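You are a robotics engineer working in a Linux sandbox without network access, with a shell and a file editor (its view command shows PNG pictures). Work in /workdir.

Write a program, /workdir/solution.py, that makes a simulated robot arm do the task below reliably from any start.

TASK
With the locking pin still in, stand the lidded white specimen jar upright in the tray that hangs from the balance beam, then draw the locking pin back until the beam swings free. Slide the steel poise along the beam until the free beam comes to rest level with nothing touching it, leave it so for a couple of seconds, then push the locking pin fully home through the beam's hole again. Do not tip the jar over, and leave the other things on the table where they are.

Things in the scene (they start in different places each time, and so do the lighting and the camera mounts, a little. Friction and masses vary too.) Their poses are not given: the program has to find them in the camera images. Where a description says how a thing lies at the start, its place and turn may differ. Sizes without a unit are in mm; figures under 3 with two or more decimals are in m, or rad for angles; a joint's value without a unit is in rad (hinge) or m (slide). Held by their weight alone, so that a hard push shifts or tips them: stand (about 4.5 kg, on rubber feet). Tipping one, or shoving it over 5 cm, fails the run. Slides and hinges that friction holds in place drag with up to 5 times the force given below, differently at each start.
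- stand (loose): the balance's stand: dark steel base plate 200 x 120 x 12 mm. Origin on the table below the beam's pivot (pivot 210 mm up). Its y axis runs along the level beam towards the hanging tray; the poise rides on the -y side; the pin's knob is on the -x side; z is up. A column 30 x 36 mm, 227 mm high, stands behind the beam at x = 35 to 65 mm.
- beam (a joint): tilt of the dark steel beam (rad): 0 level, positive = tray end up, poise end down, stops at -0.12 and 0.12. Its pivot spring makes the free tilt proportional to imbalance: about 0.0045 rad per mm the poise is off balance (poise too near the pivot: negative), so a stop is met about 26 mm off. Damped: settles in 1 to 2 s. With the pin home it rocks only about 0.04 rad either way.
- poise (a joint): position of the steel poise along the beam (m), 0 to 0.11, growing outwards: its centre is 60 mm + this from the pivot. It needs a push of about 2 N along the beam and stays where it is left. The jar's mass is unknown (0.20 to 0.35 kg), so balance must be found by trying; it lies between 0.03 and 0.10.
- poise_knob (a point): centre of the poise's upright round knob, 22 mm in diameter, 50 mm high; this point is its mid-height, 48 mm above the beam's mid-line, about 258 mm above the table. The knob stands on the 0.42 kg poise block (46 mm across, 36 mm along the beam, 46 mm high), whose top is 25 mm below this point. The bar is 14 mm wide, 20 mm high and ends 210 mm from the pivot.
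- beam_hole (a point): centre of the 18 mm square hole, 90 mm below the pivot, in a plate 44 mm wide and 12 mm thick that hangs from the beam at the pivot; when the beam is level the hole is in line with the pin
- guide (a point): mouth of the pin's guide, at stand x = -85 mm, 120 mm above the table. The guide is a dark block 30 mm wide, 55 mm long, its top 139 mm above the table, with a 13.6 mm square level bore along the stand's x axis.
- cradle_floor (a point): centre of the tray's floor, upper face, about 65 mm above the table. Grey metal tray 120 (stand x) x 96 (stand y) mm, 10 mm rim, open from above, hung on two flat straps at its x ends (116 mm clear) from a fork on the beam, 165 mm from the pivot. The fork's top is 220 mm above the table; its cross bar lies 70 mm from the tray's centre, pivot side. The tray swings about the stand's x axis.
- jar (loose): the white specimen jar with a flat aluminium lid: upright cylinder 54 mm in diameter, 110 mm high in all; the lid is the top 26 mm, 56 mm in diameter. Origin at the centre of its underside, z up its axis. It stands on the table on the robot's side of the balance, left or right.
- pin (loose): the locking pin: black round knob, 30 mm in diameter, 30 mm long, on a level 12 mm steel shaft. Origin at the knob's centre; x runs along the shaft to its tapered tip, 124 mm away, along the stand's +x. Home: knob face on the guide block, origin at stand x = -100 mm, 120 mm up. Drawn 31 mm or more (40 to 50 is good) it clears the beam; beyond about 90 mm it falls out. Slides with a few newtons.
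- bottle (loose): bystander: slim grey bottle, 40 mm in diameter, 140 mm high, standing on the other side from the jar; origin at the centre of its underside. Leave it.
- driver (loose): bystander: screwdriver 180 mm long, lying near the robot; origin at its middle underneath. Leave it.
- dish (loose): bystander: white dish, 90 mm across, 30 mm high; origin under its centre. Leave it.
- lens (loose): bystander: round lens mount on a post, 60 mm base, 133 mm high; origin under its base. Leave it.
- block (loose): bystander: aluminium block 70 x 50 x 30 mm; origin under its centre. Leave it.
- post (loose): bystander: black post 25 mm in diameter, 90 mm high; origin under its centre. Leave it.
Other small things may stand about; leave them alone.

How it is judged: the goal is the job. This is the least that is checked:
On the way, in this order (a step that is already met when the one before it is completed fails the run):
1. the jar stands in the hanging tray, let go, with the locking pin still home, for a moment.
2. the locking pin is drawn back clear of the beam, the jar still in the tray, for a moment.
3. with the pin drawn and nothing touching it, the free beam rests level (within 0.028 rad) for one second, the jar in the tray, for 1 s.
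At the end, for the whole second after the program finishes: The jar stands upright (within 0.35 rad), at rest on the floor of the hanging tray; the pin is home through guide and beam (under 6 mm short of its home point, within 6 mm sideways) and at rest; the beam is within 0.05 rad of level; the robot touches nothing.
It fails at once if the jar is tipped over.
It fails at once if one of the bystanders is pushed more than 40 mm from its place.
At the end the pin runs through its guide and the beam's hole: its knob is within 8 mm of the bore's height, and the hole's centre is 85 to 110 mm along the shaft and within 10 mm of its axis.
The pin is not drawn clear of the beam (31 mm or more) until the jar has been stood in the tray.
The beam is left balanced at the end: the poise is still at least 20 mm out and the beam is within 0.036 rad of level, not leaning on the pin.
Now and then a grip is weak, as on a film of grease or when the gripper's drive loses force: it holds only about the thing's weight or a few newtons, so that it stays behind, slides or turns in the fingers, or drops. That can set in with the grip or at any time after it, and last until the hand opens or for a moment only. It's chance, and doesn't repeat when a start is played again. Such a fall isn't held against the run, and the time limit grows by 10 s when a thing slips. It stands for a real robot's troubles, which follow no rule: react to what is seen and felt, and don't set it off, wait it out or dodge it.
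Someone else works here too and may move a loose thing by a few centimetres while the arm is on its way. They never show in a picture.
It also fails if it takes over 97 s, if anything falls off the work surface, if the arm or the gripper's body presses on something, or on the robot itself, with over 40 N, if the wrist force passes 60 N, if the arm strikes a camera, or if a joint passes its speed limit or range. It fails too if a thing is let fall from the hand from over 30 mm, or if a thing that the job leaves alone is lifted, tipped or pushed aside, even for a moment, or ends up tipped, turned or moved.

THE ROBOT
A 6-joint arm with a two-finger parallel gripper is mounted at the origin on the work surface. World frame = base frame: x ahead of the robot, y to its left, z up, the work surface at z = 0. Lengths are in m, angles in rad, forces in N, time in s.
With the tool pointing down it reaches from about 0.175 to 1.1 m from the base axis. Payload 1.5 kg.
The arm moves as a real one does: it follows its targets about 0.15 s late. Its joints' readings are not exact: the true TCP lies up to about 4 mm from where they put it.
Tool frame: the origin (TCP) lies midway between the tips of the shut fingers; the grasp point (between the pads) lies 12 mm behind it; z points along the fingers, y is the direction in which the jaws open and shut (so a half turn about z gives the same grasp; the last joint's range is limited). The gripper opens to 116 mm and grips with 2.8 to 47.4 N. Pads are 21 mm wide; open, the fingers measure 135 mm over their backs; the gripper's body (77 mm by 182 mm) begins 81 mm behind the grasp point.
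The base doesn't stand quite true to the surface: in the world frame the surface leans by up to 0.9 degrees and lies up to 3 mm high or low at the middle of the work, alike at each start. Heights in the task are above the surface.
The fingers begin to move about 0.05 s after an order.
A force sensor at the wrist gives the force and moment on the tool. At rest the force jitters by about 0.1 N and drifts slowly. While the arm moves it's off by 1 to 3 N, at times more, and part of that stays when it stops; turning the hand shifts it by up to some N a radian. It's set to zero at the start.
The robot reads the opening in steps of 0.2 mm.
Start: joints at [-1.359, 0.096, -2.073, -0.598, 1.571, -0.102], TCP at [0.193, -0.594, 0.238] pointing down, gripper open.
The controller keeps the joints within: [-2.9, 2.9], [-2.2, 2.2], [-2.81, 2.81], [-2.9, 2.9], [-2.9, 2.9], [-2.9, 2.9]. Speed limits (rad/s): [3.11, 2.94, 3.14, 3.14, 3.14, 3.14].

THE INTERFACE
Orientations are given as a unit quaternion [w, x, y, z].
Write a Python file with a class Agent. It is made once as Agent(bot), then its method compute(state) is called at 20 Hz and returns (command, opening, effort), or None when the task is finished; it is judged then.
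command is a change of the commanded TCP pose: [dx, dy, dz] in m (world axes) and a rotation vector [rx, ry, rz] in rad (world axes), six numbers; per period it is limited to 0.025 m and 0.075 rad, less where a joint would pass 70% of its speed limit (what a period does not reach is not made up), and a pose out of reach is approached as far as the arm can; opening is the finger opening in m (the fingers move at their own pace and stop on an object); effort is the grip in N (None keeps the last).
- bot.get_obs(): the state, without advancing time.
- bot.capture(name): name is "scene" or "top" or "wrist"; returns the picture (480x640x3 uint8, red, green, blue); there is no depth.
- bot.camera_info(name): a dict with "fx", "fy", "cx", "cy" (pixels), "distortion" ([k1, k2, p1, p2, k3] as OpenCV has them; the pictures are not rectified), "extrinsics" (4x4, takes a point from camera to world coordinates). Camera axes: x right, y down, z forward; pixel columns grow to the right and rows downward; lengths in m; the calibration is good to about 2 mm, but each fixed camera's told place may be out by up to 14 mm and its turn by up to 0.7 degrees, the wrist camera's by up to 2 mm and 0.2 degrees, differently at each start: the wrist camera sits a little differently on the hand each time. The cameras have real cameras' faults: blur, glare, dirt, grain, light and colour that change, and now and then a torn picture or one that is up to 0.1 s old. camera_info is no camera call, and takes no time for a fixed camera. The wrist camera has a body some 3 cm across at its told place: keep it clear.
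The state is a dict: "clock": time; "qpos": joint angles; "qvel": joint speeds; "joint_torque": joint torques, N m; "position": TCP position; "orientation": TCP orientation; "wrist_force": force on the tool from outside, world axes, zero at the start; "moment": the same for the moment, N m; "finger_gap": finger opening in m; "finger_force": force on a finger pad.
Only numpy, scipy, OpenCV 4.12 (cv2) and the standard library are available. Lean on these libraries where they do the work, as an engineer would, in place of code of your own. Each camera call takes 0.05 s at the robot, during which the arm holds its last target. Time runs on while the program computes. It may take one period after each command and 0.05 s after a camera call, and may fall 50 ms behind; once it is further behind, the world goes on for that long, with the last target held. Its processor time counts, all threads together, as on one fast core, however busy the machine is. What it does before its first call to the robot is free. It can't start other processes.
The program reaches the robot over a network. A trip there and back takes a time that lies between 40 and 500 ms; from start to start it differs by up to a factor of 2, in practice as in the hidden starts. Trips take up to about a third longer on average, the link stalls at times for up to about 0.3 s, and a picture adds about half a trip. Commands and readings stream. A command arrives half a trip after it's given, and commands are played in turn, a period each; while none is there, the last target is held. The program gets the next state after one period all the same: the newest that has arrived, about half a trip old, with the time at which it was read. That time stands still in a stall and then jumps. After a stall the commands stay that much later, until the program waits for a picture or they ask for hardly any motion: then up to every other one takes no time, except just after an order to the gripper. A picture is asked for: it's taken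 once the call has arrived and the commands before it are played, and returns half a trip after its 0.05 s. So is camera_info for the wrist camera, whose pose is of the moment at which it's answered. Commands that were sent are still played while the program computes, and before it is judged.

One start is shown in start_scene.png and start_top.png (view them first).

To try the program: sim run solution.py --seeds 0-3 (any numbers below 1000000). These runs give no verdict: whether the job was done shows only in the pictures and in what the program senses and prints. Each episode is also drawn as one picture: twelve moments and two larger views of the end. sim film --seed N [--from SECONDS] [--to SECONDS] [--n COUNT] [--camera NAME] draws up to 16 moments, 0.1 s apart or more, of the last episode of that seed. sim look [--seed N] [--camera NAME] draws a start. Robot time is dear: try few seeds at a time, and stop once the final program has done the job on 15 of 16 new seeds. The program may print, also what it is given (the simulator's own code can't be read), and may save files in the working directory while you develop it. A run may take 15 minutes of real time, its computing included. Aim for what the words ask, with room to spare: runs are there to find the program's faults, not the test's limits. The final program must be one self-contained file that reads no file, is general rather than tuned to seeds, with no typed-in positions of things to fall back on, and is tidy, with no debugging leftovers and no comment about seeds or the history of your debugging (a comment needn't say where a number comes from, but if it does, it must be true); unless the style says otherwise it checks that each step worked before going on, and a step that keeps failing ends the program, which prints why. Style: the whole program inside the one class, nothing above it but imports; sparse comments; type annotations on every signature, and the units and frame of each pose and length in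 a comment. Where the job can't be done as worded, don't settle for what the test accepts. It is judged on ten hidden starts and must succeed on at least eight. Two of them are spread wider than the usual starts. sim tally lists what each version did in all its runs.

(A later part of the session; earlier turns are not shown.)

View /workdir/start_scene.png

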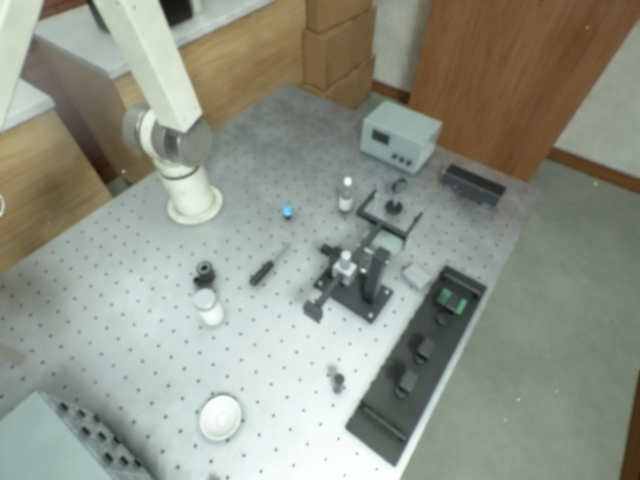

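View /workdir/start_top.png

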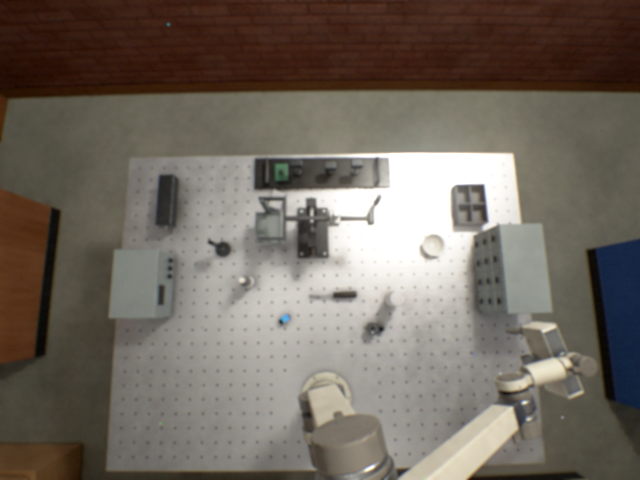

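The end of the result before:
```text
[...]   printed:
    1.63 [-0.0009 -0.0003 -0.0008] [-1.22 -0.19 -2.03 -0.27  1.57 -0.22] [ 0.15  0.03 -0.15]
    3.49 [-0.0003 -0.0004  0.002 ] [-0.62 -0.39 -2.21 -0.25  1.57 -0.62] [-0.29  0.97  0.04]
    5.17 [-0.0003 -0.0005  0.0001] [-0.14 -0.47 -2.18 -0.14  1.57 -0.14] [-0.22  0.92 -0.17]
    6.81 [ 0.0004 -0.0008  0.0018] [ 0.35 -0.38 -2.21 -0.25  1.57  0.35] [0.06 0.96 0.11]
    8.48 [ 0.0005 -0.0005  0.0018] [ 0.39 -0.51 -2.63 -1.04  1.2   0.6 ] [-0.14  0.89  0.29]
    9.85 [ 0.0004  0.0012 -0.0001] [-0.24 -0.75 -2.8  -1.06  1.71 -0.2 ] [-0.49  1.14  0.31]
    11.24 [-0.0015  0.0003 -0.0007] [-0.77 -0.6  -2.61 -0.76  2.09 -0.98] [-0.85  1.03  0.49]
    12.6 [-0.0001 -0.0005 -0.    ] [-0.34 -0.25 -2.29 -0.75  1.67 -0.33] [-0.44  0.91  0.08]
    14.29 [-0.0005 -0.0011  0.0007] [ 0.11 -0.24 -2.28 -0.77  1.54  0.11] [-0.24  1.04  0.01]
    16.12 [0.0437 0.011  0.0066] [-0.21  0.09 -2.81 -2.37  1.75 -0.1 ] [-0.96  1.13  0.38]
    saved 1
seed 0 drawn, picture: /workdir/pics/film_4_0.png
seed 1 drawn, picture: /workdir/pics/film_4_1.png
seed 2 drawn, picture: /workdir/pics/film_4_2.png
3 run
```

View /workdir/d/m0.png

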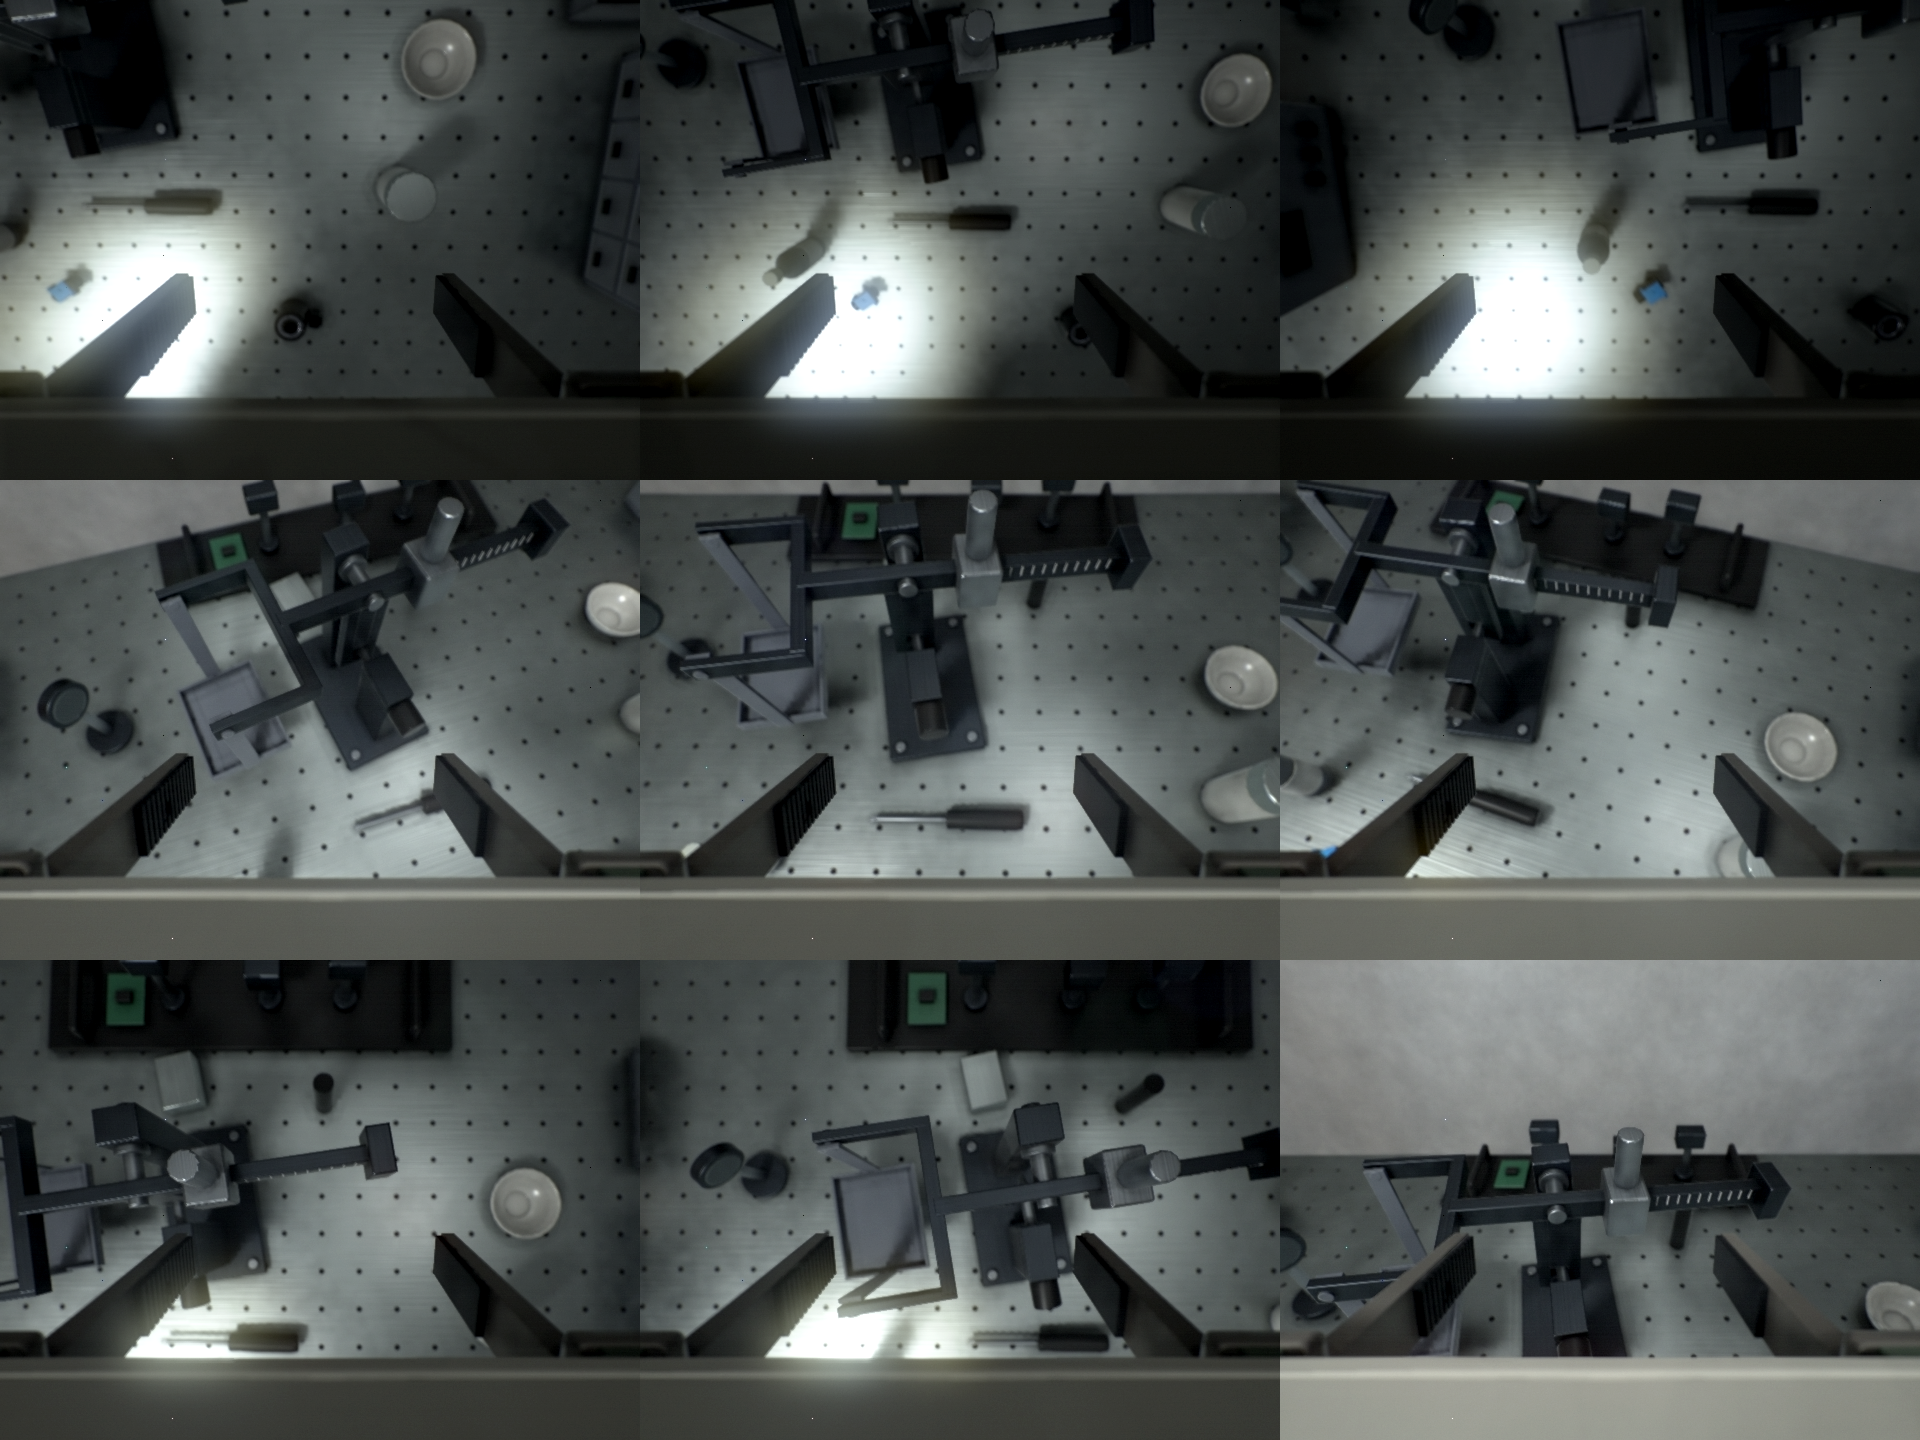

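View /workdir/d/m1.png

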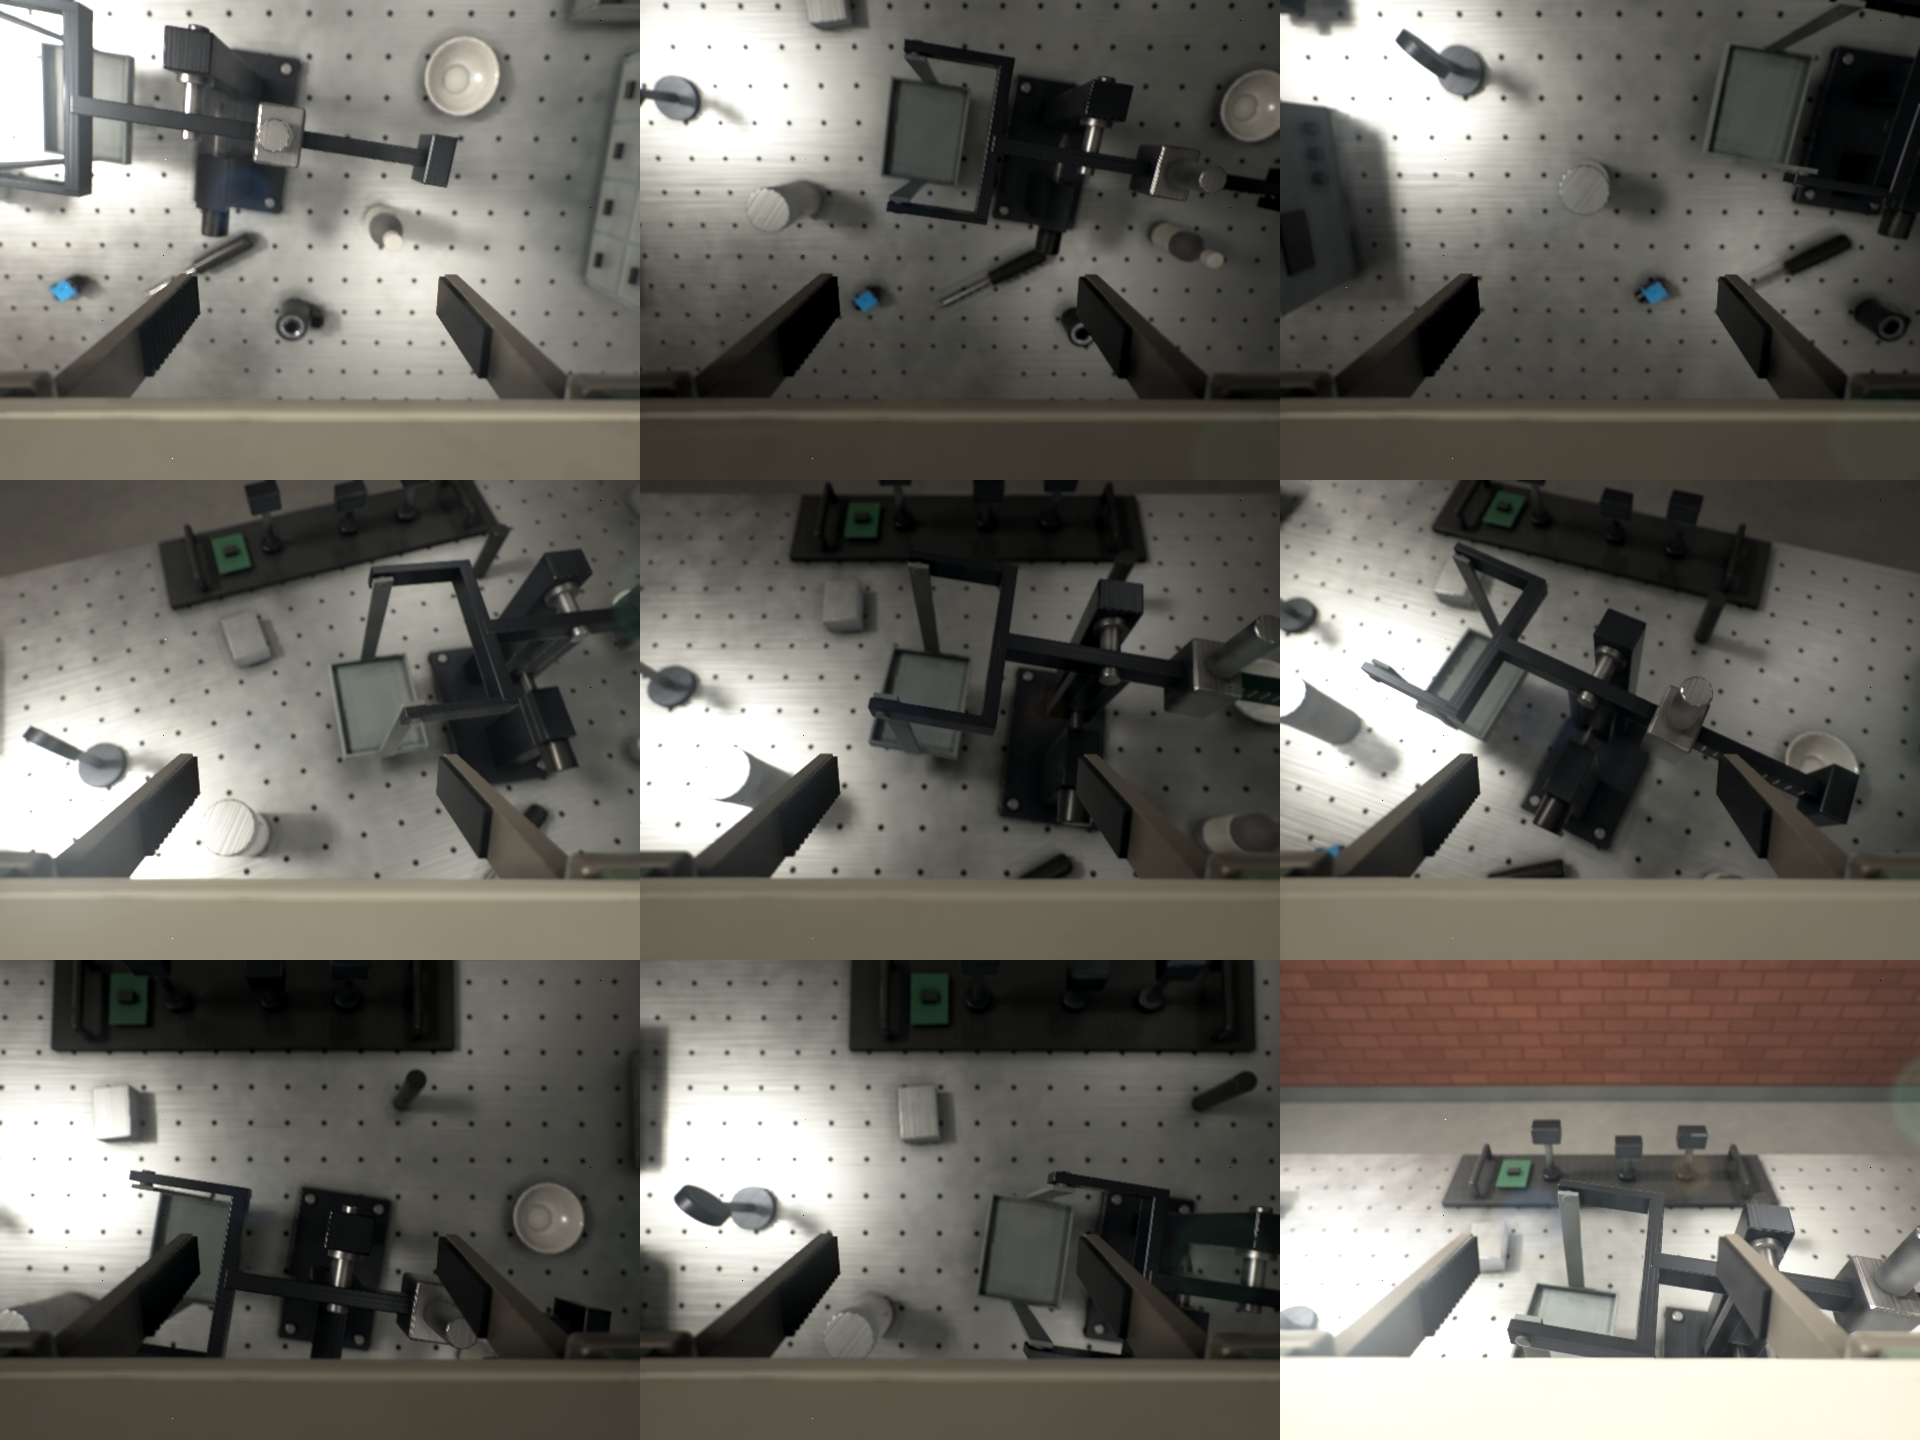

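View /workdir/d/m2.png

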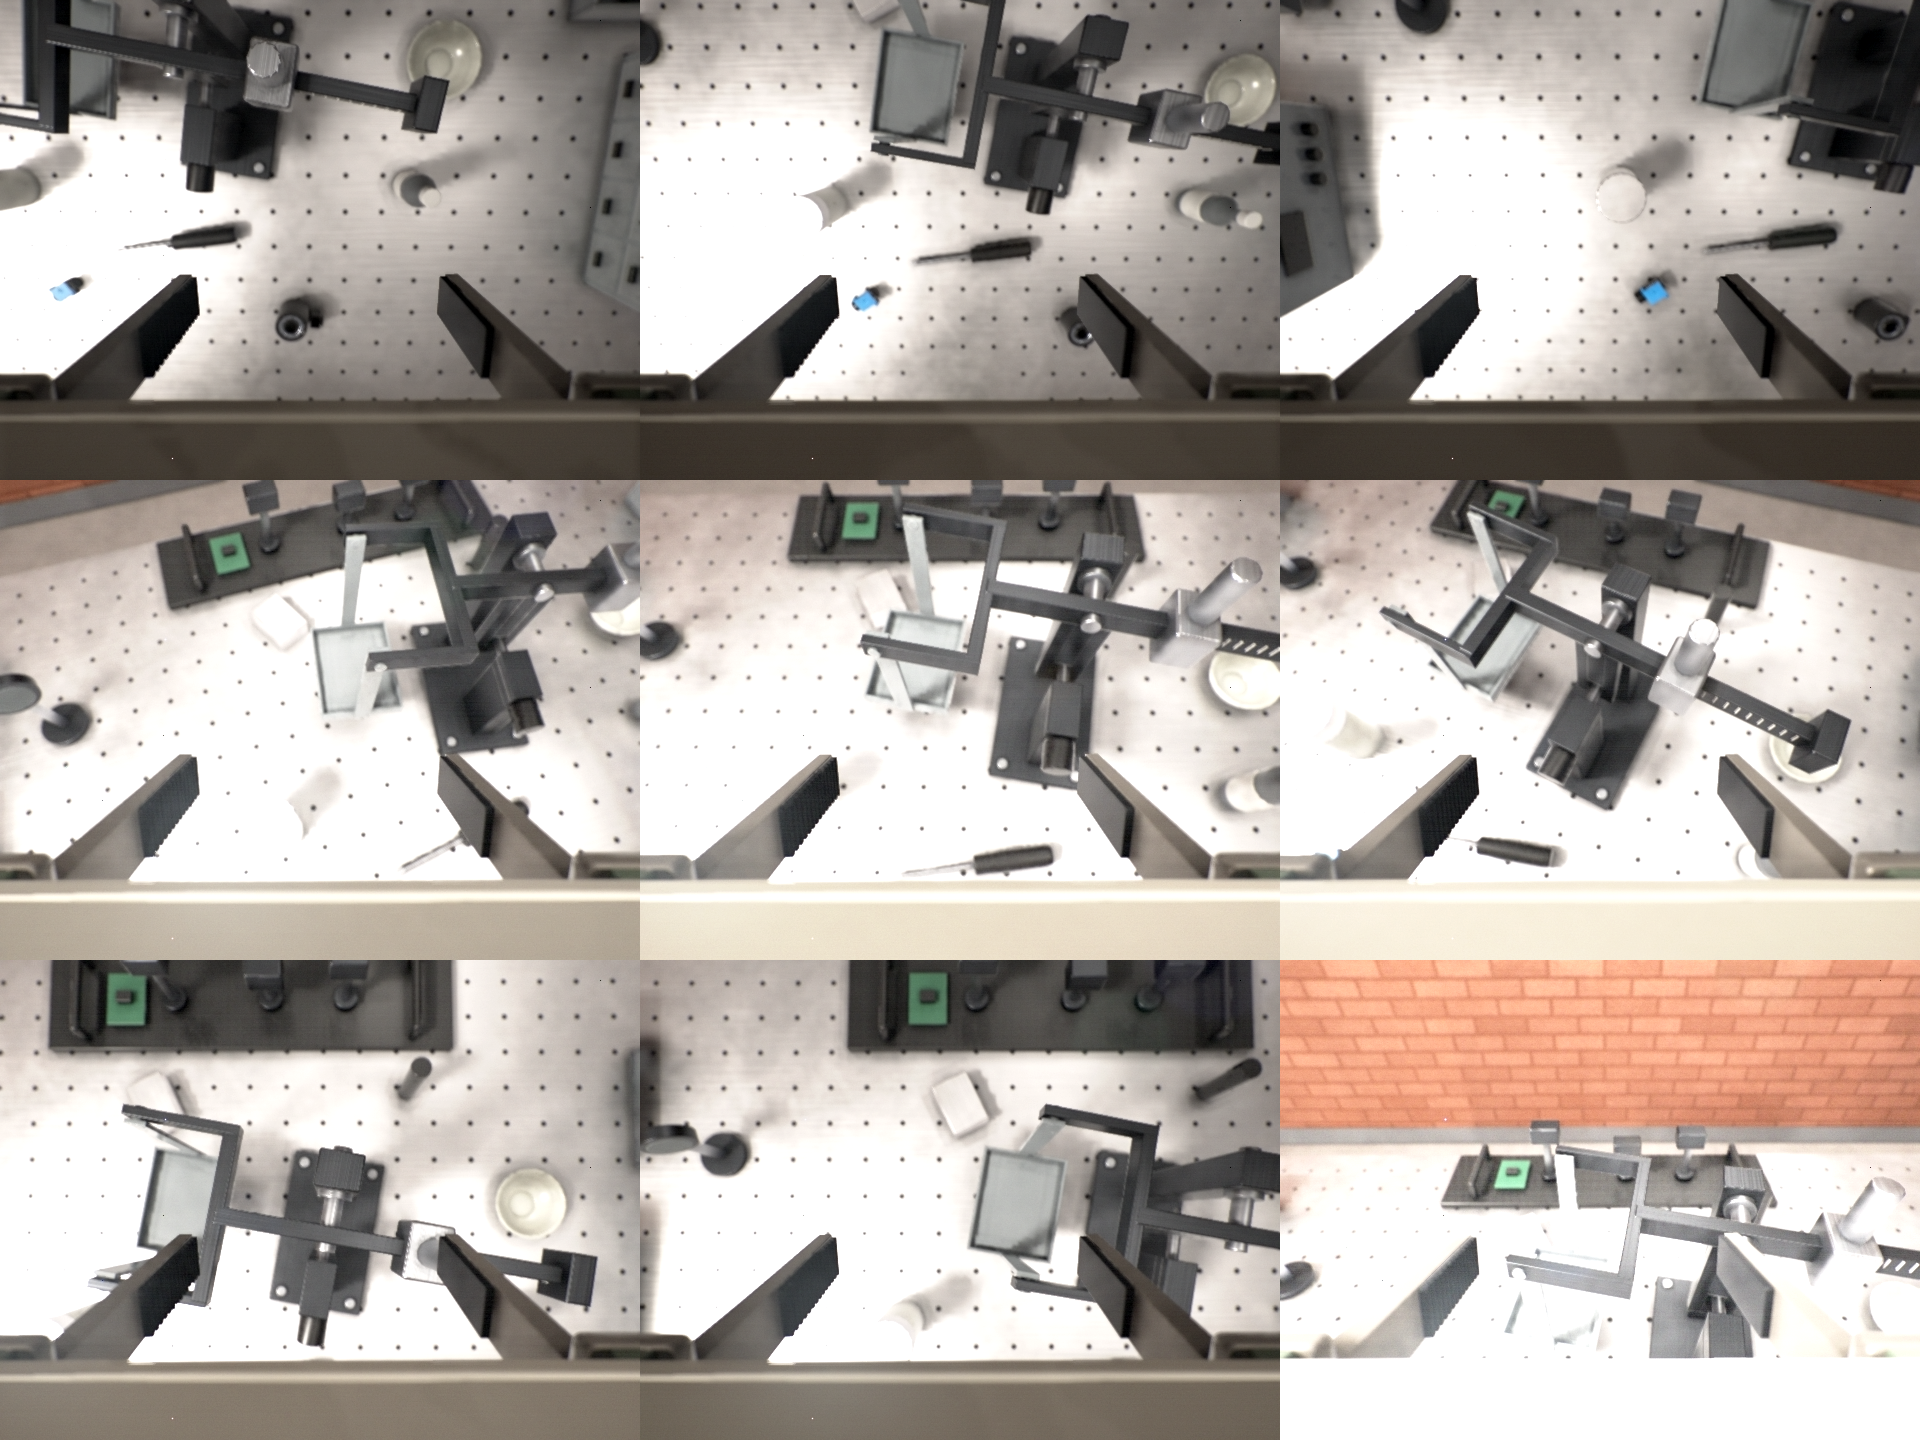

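```bash
cd /workdir; cat > kin.py <<'E'
import pickle,numpy as np,cv2
from scipy.spatial.transform import Rotation as Rot
np.set_printoptions(precision=4,suppress=True,linewidth=160)
pics,log=pickle.load(open('d/sv0.pkl','rb'))
q=np.array([s['qpos'] for s in log]);P=np.array([s['position'] for s in log]);R=Rot.from_quat([s['orientation'] for s in log],scalar_first=True).as_matrix()
Pl=Rot.from_euler('z',-q[:,:1]).apply(P); Zl=Rot.from_euler('z',-q[:,:1]).apply(R[:,:,2])
for s3 in(1,-1):
 for s4 in (1,-1):
  a=q[:,1];b=a+s3*q[:,2];c=b+s4*q[:,3]
  A=np.c_[np.ones(len(q)),np.sin(a),np.cos(a),np.sin(b),np.cos(b),np.sin(c),np.cos(c)]
  for k in(0,2):
    B=np.c_[A,Zl[:,k]];x=np.linalg.lstsq(B,Pl[:,k],rcond=None)[0];print(s3,s4,k,x,np.std(B@x-Pl[:,k]))
B=np.c_[np.ones(len(q)),Zl[:,1]];print(np.linalg.lstsq(B,Pl[:,1],rcond=None)[:2])
for i in range(3):
  pics,log=pickle.load(open(f'd/sv{i}.pkl','rb'))
  for c,im,ci,st in pics[2:5]:
    T=np.eye(4);T[:3,:3]=Rot.from_quat(st['orientation'],scalar_first=True).as_matrix();T[:3,3]=st['position']
    X=np.linalg.inv(T)@ci['extrinsics'];print(X[:3,3],Rot.from_matrix(X[:3,:3]).as_rotvec())
pics,log=pickle.load(open('d/sv2.pkl','rb'))
print(np.array([np.r_[s['clock'],s['position'],s['wrist_force']] for s in log[55:100]]))
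a=pics[6][1][20:340,200:640,::-1];b=pics[8][1][100:420,180:620,::-1]
pics,log=pickle.load(open('d/sv1.pkl','rb'));c=pics[2][1][0:320,40:480,::-1];d=pics[5][1][20:340,200:640,::-1]
m=np.vstack([np.hstack([a,b]),np.hstack([c,d])]);m=(255*(m/255)**.6).astype('uint8')
cv2.imwrite('d/m.png',cv2.resize(m,None,fx=2.2,fy=2.2,interpolation=cv2.INTER_CUBIC))
E
python3 kin.py
```

View /workdir/d/m.png

```text
1 1 0 [ 0.0537 -0.1428  0.6665  0.0074  0.4182  0.0184 -0.1152  0.1854] 0.002042442103983011
1 1 2 [ 0.4717 -0.8061 -0.3479 -0.7146  0.0252  0.1108  0.0955  0.3162] 0.0025618209924024617
1 -1 0 [ 1.1776  0.3711 -1.1267 -0.2671 -0.1287 -0.2545 -0.0641  0.1313] 0.0040312542473782565
1 -1 2 [ 0.3731 -0.9866  0.0268 -0.4584  0.1123  0.0163  0.1298  0.4469] 0.004677706894942865
-1 1 0 [ 0.      0.4728 -0.      0.4937  0.      0.1685  0.      0.2413] 1.0640470242806304e-16
-1 1 2 [ 0.287  -0.      0.4728 -0.      0.4937 -0.      0.1685  0.2413] 1.5026971464136463e-16
-1 -1 0 [ 0.248   0.4517  0.0686  0.3428  0.1193  0.0024 -0.0482  0.1842] 0.0006252770600198883
-1 -1 2 [ 0.8694 -0.0534  0.564  -0.5112  0.9035 -0.0886 -0.0939  0.2997] 0.004738275792784851
(array([0.0639, 0.2413]), array([0.]))
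[ 0.0679  0.0042 -0.1792] [-0.1841 -0.1829  1.5632]
[ 0.0679  0.0042 -0.1791] [-0.1841 -0.183   1.5632]
[ 0.0679  0.0042 -0.1792] [-0.1841 -0.183   1.5632]
[ 0.068   0.0042 -0.1792] [-0.1841 -0.183   1.5632]
[ 0.0679  0.0042 -0.1792] [-0.184  -0.183   1.5632]
[ 0.068   0.0042 -0.1792] [-0.1841 -0.183   1.5632]
[ 0.0679  0.0042 -0.1792] [-0.1841 -0.183   1.5632]
[ 0.068   0.0042 -0.1792] [-0.184  -0.183   1.5632]
[ 0.068   0.0042 -0.1792] [-0.1841 -0.183   1.5632]
[[ 3.1333  0.4157 -0.2248  0.3633 -4.1391 -1.1831 -0.2764]
 [ 3.1833  0.4178 -0.2217  0.3634 -4.035  -1.6317 -0.2856]
 [ 3.225   0.4188 -0.2205  0.3636 -4.0857 -2.0488  0.1368]
 [ 3.2667  0.4192 -0.2201  0.3636 -4.0889 -1.8104  0.1837]
 [ 3.325   0.4194 -0.2201  0.3635 -4.2433 -2.0992  0.1209]
 [ 3.3583  0.4195 -0.2201  0.3633 -4.4255 -2.1833 -0.0178]
 [ 3.4333  0.4196 -0.2202  0.3625 -4.4488 -2.0139  0.1813]
 [ 3.475   0.4197 -0.2203  0.3621 -4.3997 -1.9486 -0.0682]
 [ 3.8583  0.4201 -0.2204  0.3609 -4.3863 -2.0233 -0.0015]
 [ 3.9083  0.4201 -0.2204  0.3608 -4.3287 -1.9259 -0.1074]
 [ 3.95    0.4201 -0.2204  0.3608 -4.4183 -1.9383 -0.0476]
 [ 3.9917  0.4201 -0.2204  0.3608 -4.3919 -1.8498  0.004 ]
 [ 4.0583  0.4201 -0.2202  0.3607 -4.5844 -2.4947  0.3004]
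 [ 4.1     0.4206 -0.219   0.3605 -4.4739 -3.0467  0.0091]
 [ 4.1583  0.4221 -0.2147  0.3606 -4.1324 -4.5144 -0.5913]
 [ 4.2083  0.4234 -0.2074  0.3615 -3.6687 -3.4295  0.0876]
 [ 4.2583  0.4247 -0.197   0.3631 -4.2635 -3.7123  0.4288]
 [ 4.3083  0.4266 -0.1843  0.3655 -4.3294 -2.7066 -0.4943]
 [ 4.35    0.4285 -0.172   0.368  -4.1916 -3.3813 -0.9938]
 [ 4.4     0.4309 -0.1556  0.3712 -5.2945 -2.0667 -0.0254]
 [ 4.4583  0.4337 -0.1348  0.3748 -3.3669 -1.6434 -0.7996]
 [ 4.5083  0.4358 -0.1159  0.3771 -3.7029 -1.9786 -0.3664]
 [ 4.5583  0.4375 -0.0968  0.3786 -3.6236 -0.654  -0.8135]
 [ 4.6     0.4387 -0.0812  0.3797 -3.7128 -1.2123 -0.3315]
 [ 4.65    0.4406 -0.0635  0.3818 -3.6239 -1.6883 -0.6476]
 [ 4.7083  0.443  -0.0448  0.3849 -4.7102 -2.3145  0.3603]
 [ 4.75    0.4446 -0.0331  0.3874 -4.6965 -2.2164  0.689 ]
 [ 4.7833  0.4457 -0.0249  0.3894 -4.483  -1.7643 -0.2213]
 [ 4.825   0.4467 -0.0162  0.3916 -3.9575 -1.0837 -0.4849]
 [ 4.9083  0.448  -0.0049  0.3949 -3.7067 -1.2403  0.2556]
 [ 4.95    0.4482 -0.0021  0.396  -4.1264 -1.1953 -0.0211]
 [ 5.      0.4485 -0.0008  0.3971 -4.1069 -1.8803 -0.0333]
 [ 5.05    0.4488 -0.0006  0.3982 -4.3547 -2.1032 -0.0949]
 [ 5.1083  0.4491 -0.0006  0.3992 -4.5897 -2.1186 -0.2117]
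 [ 5.1583  0.4494 -0.0006  0.3998 -4.6404 -2.2668 -0.3196]
 [ 5.2083  0.4496 -0.0007  0.4    -4.349  -2.2378 -0.129 ]
 [ 5.5333  0.4501 -0.0007  0.4005 -4.3429 -2.1069 -0.1039]
 [ 5.6083  0.4501 -0.0008  0.4006 -4.3224 -1.9899 -0.0096]
 [ 5.6417  0.4501 -0.0008  0.4007 -4.4046 -2.0397 -0.1059]
 [ 5.7     0.4501 -0.0007  0.4007 -4.4256 -2.3081 -0.0634]
 [ 5.75    0.4501 -0.      0.4007 -4.269  -2.7878  0.0625]
 [ 5.8083  0.4501  0.0027  0.4007 -3.9905 -3.0724  0.1796]
 [ 5.8583  0.45    0.0077  0.4007 -4.2277 -3.5481 -0.0502]
 [ 5.8917  0.4499  0.0126  0.4006 -4.0289 -4.057   1.3622]
 [ 5.9583  0.4485  0.0261  0.3987 -3.3288 -2.7807  0.7107]]
```

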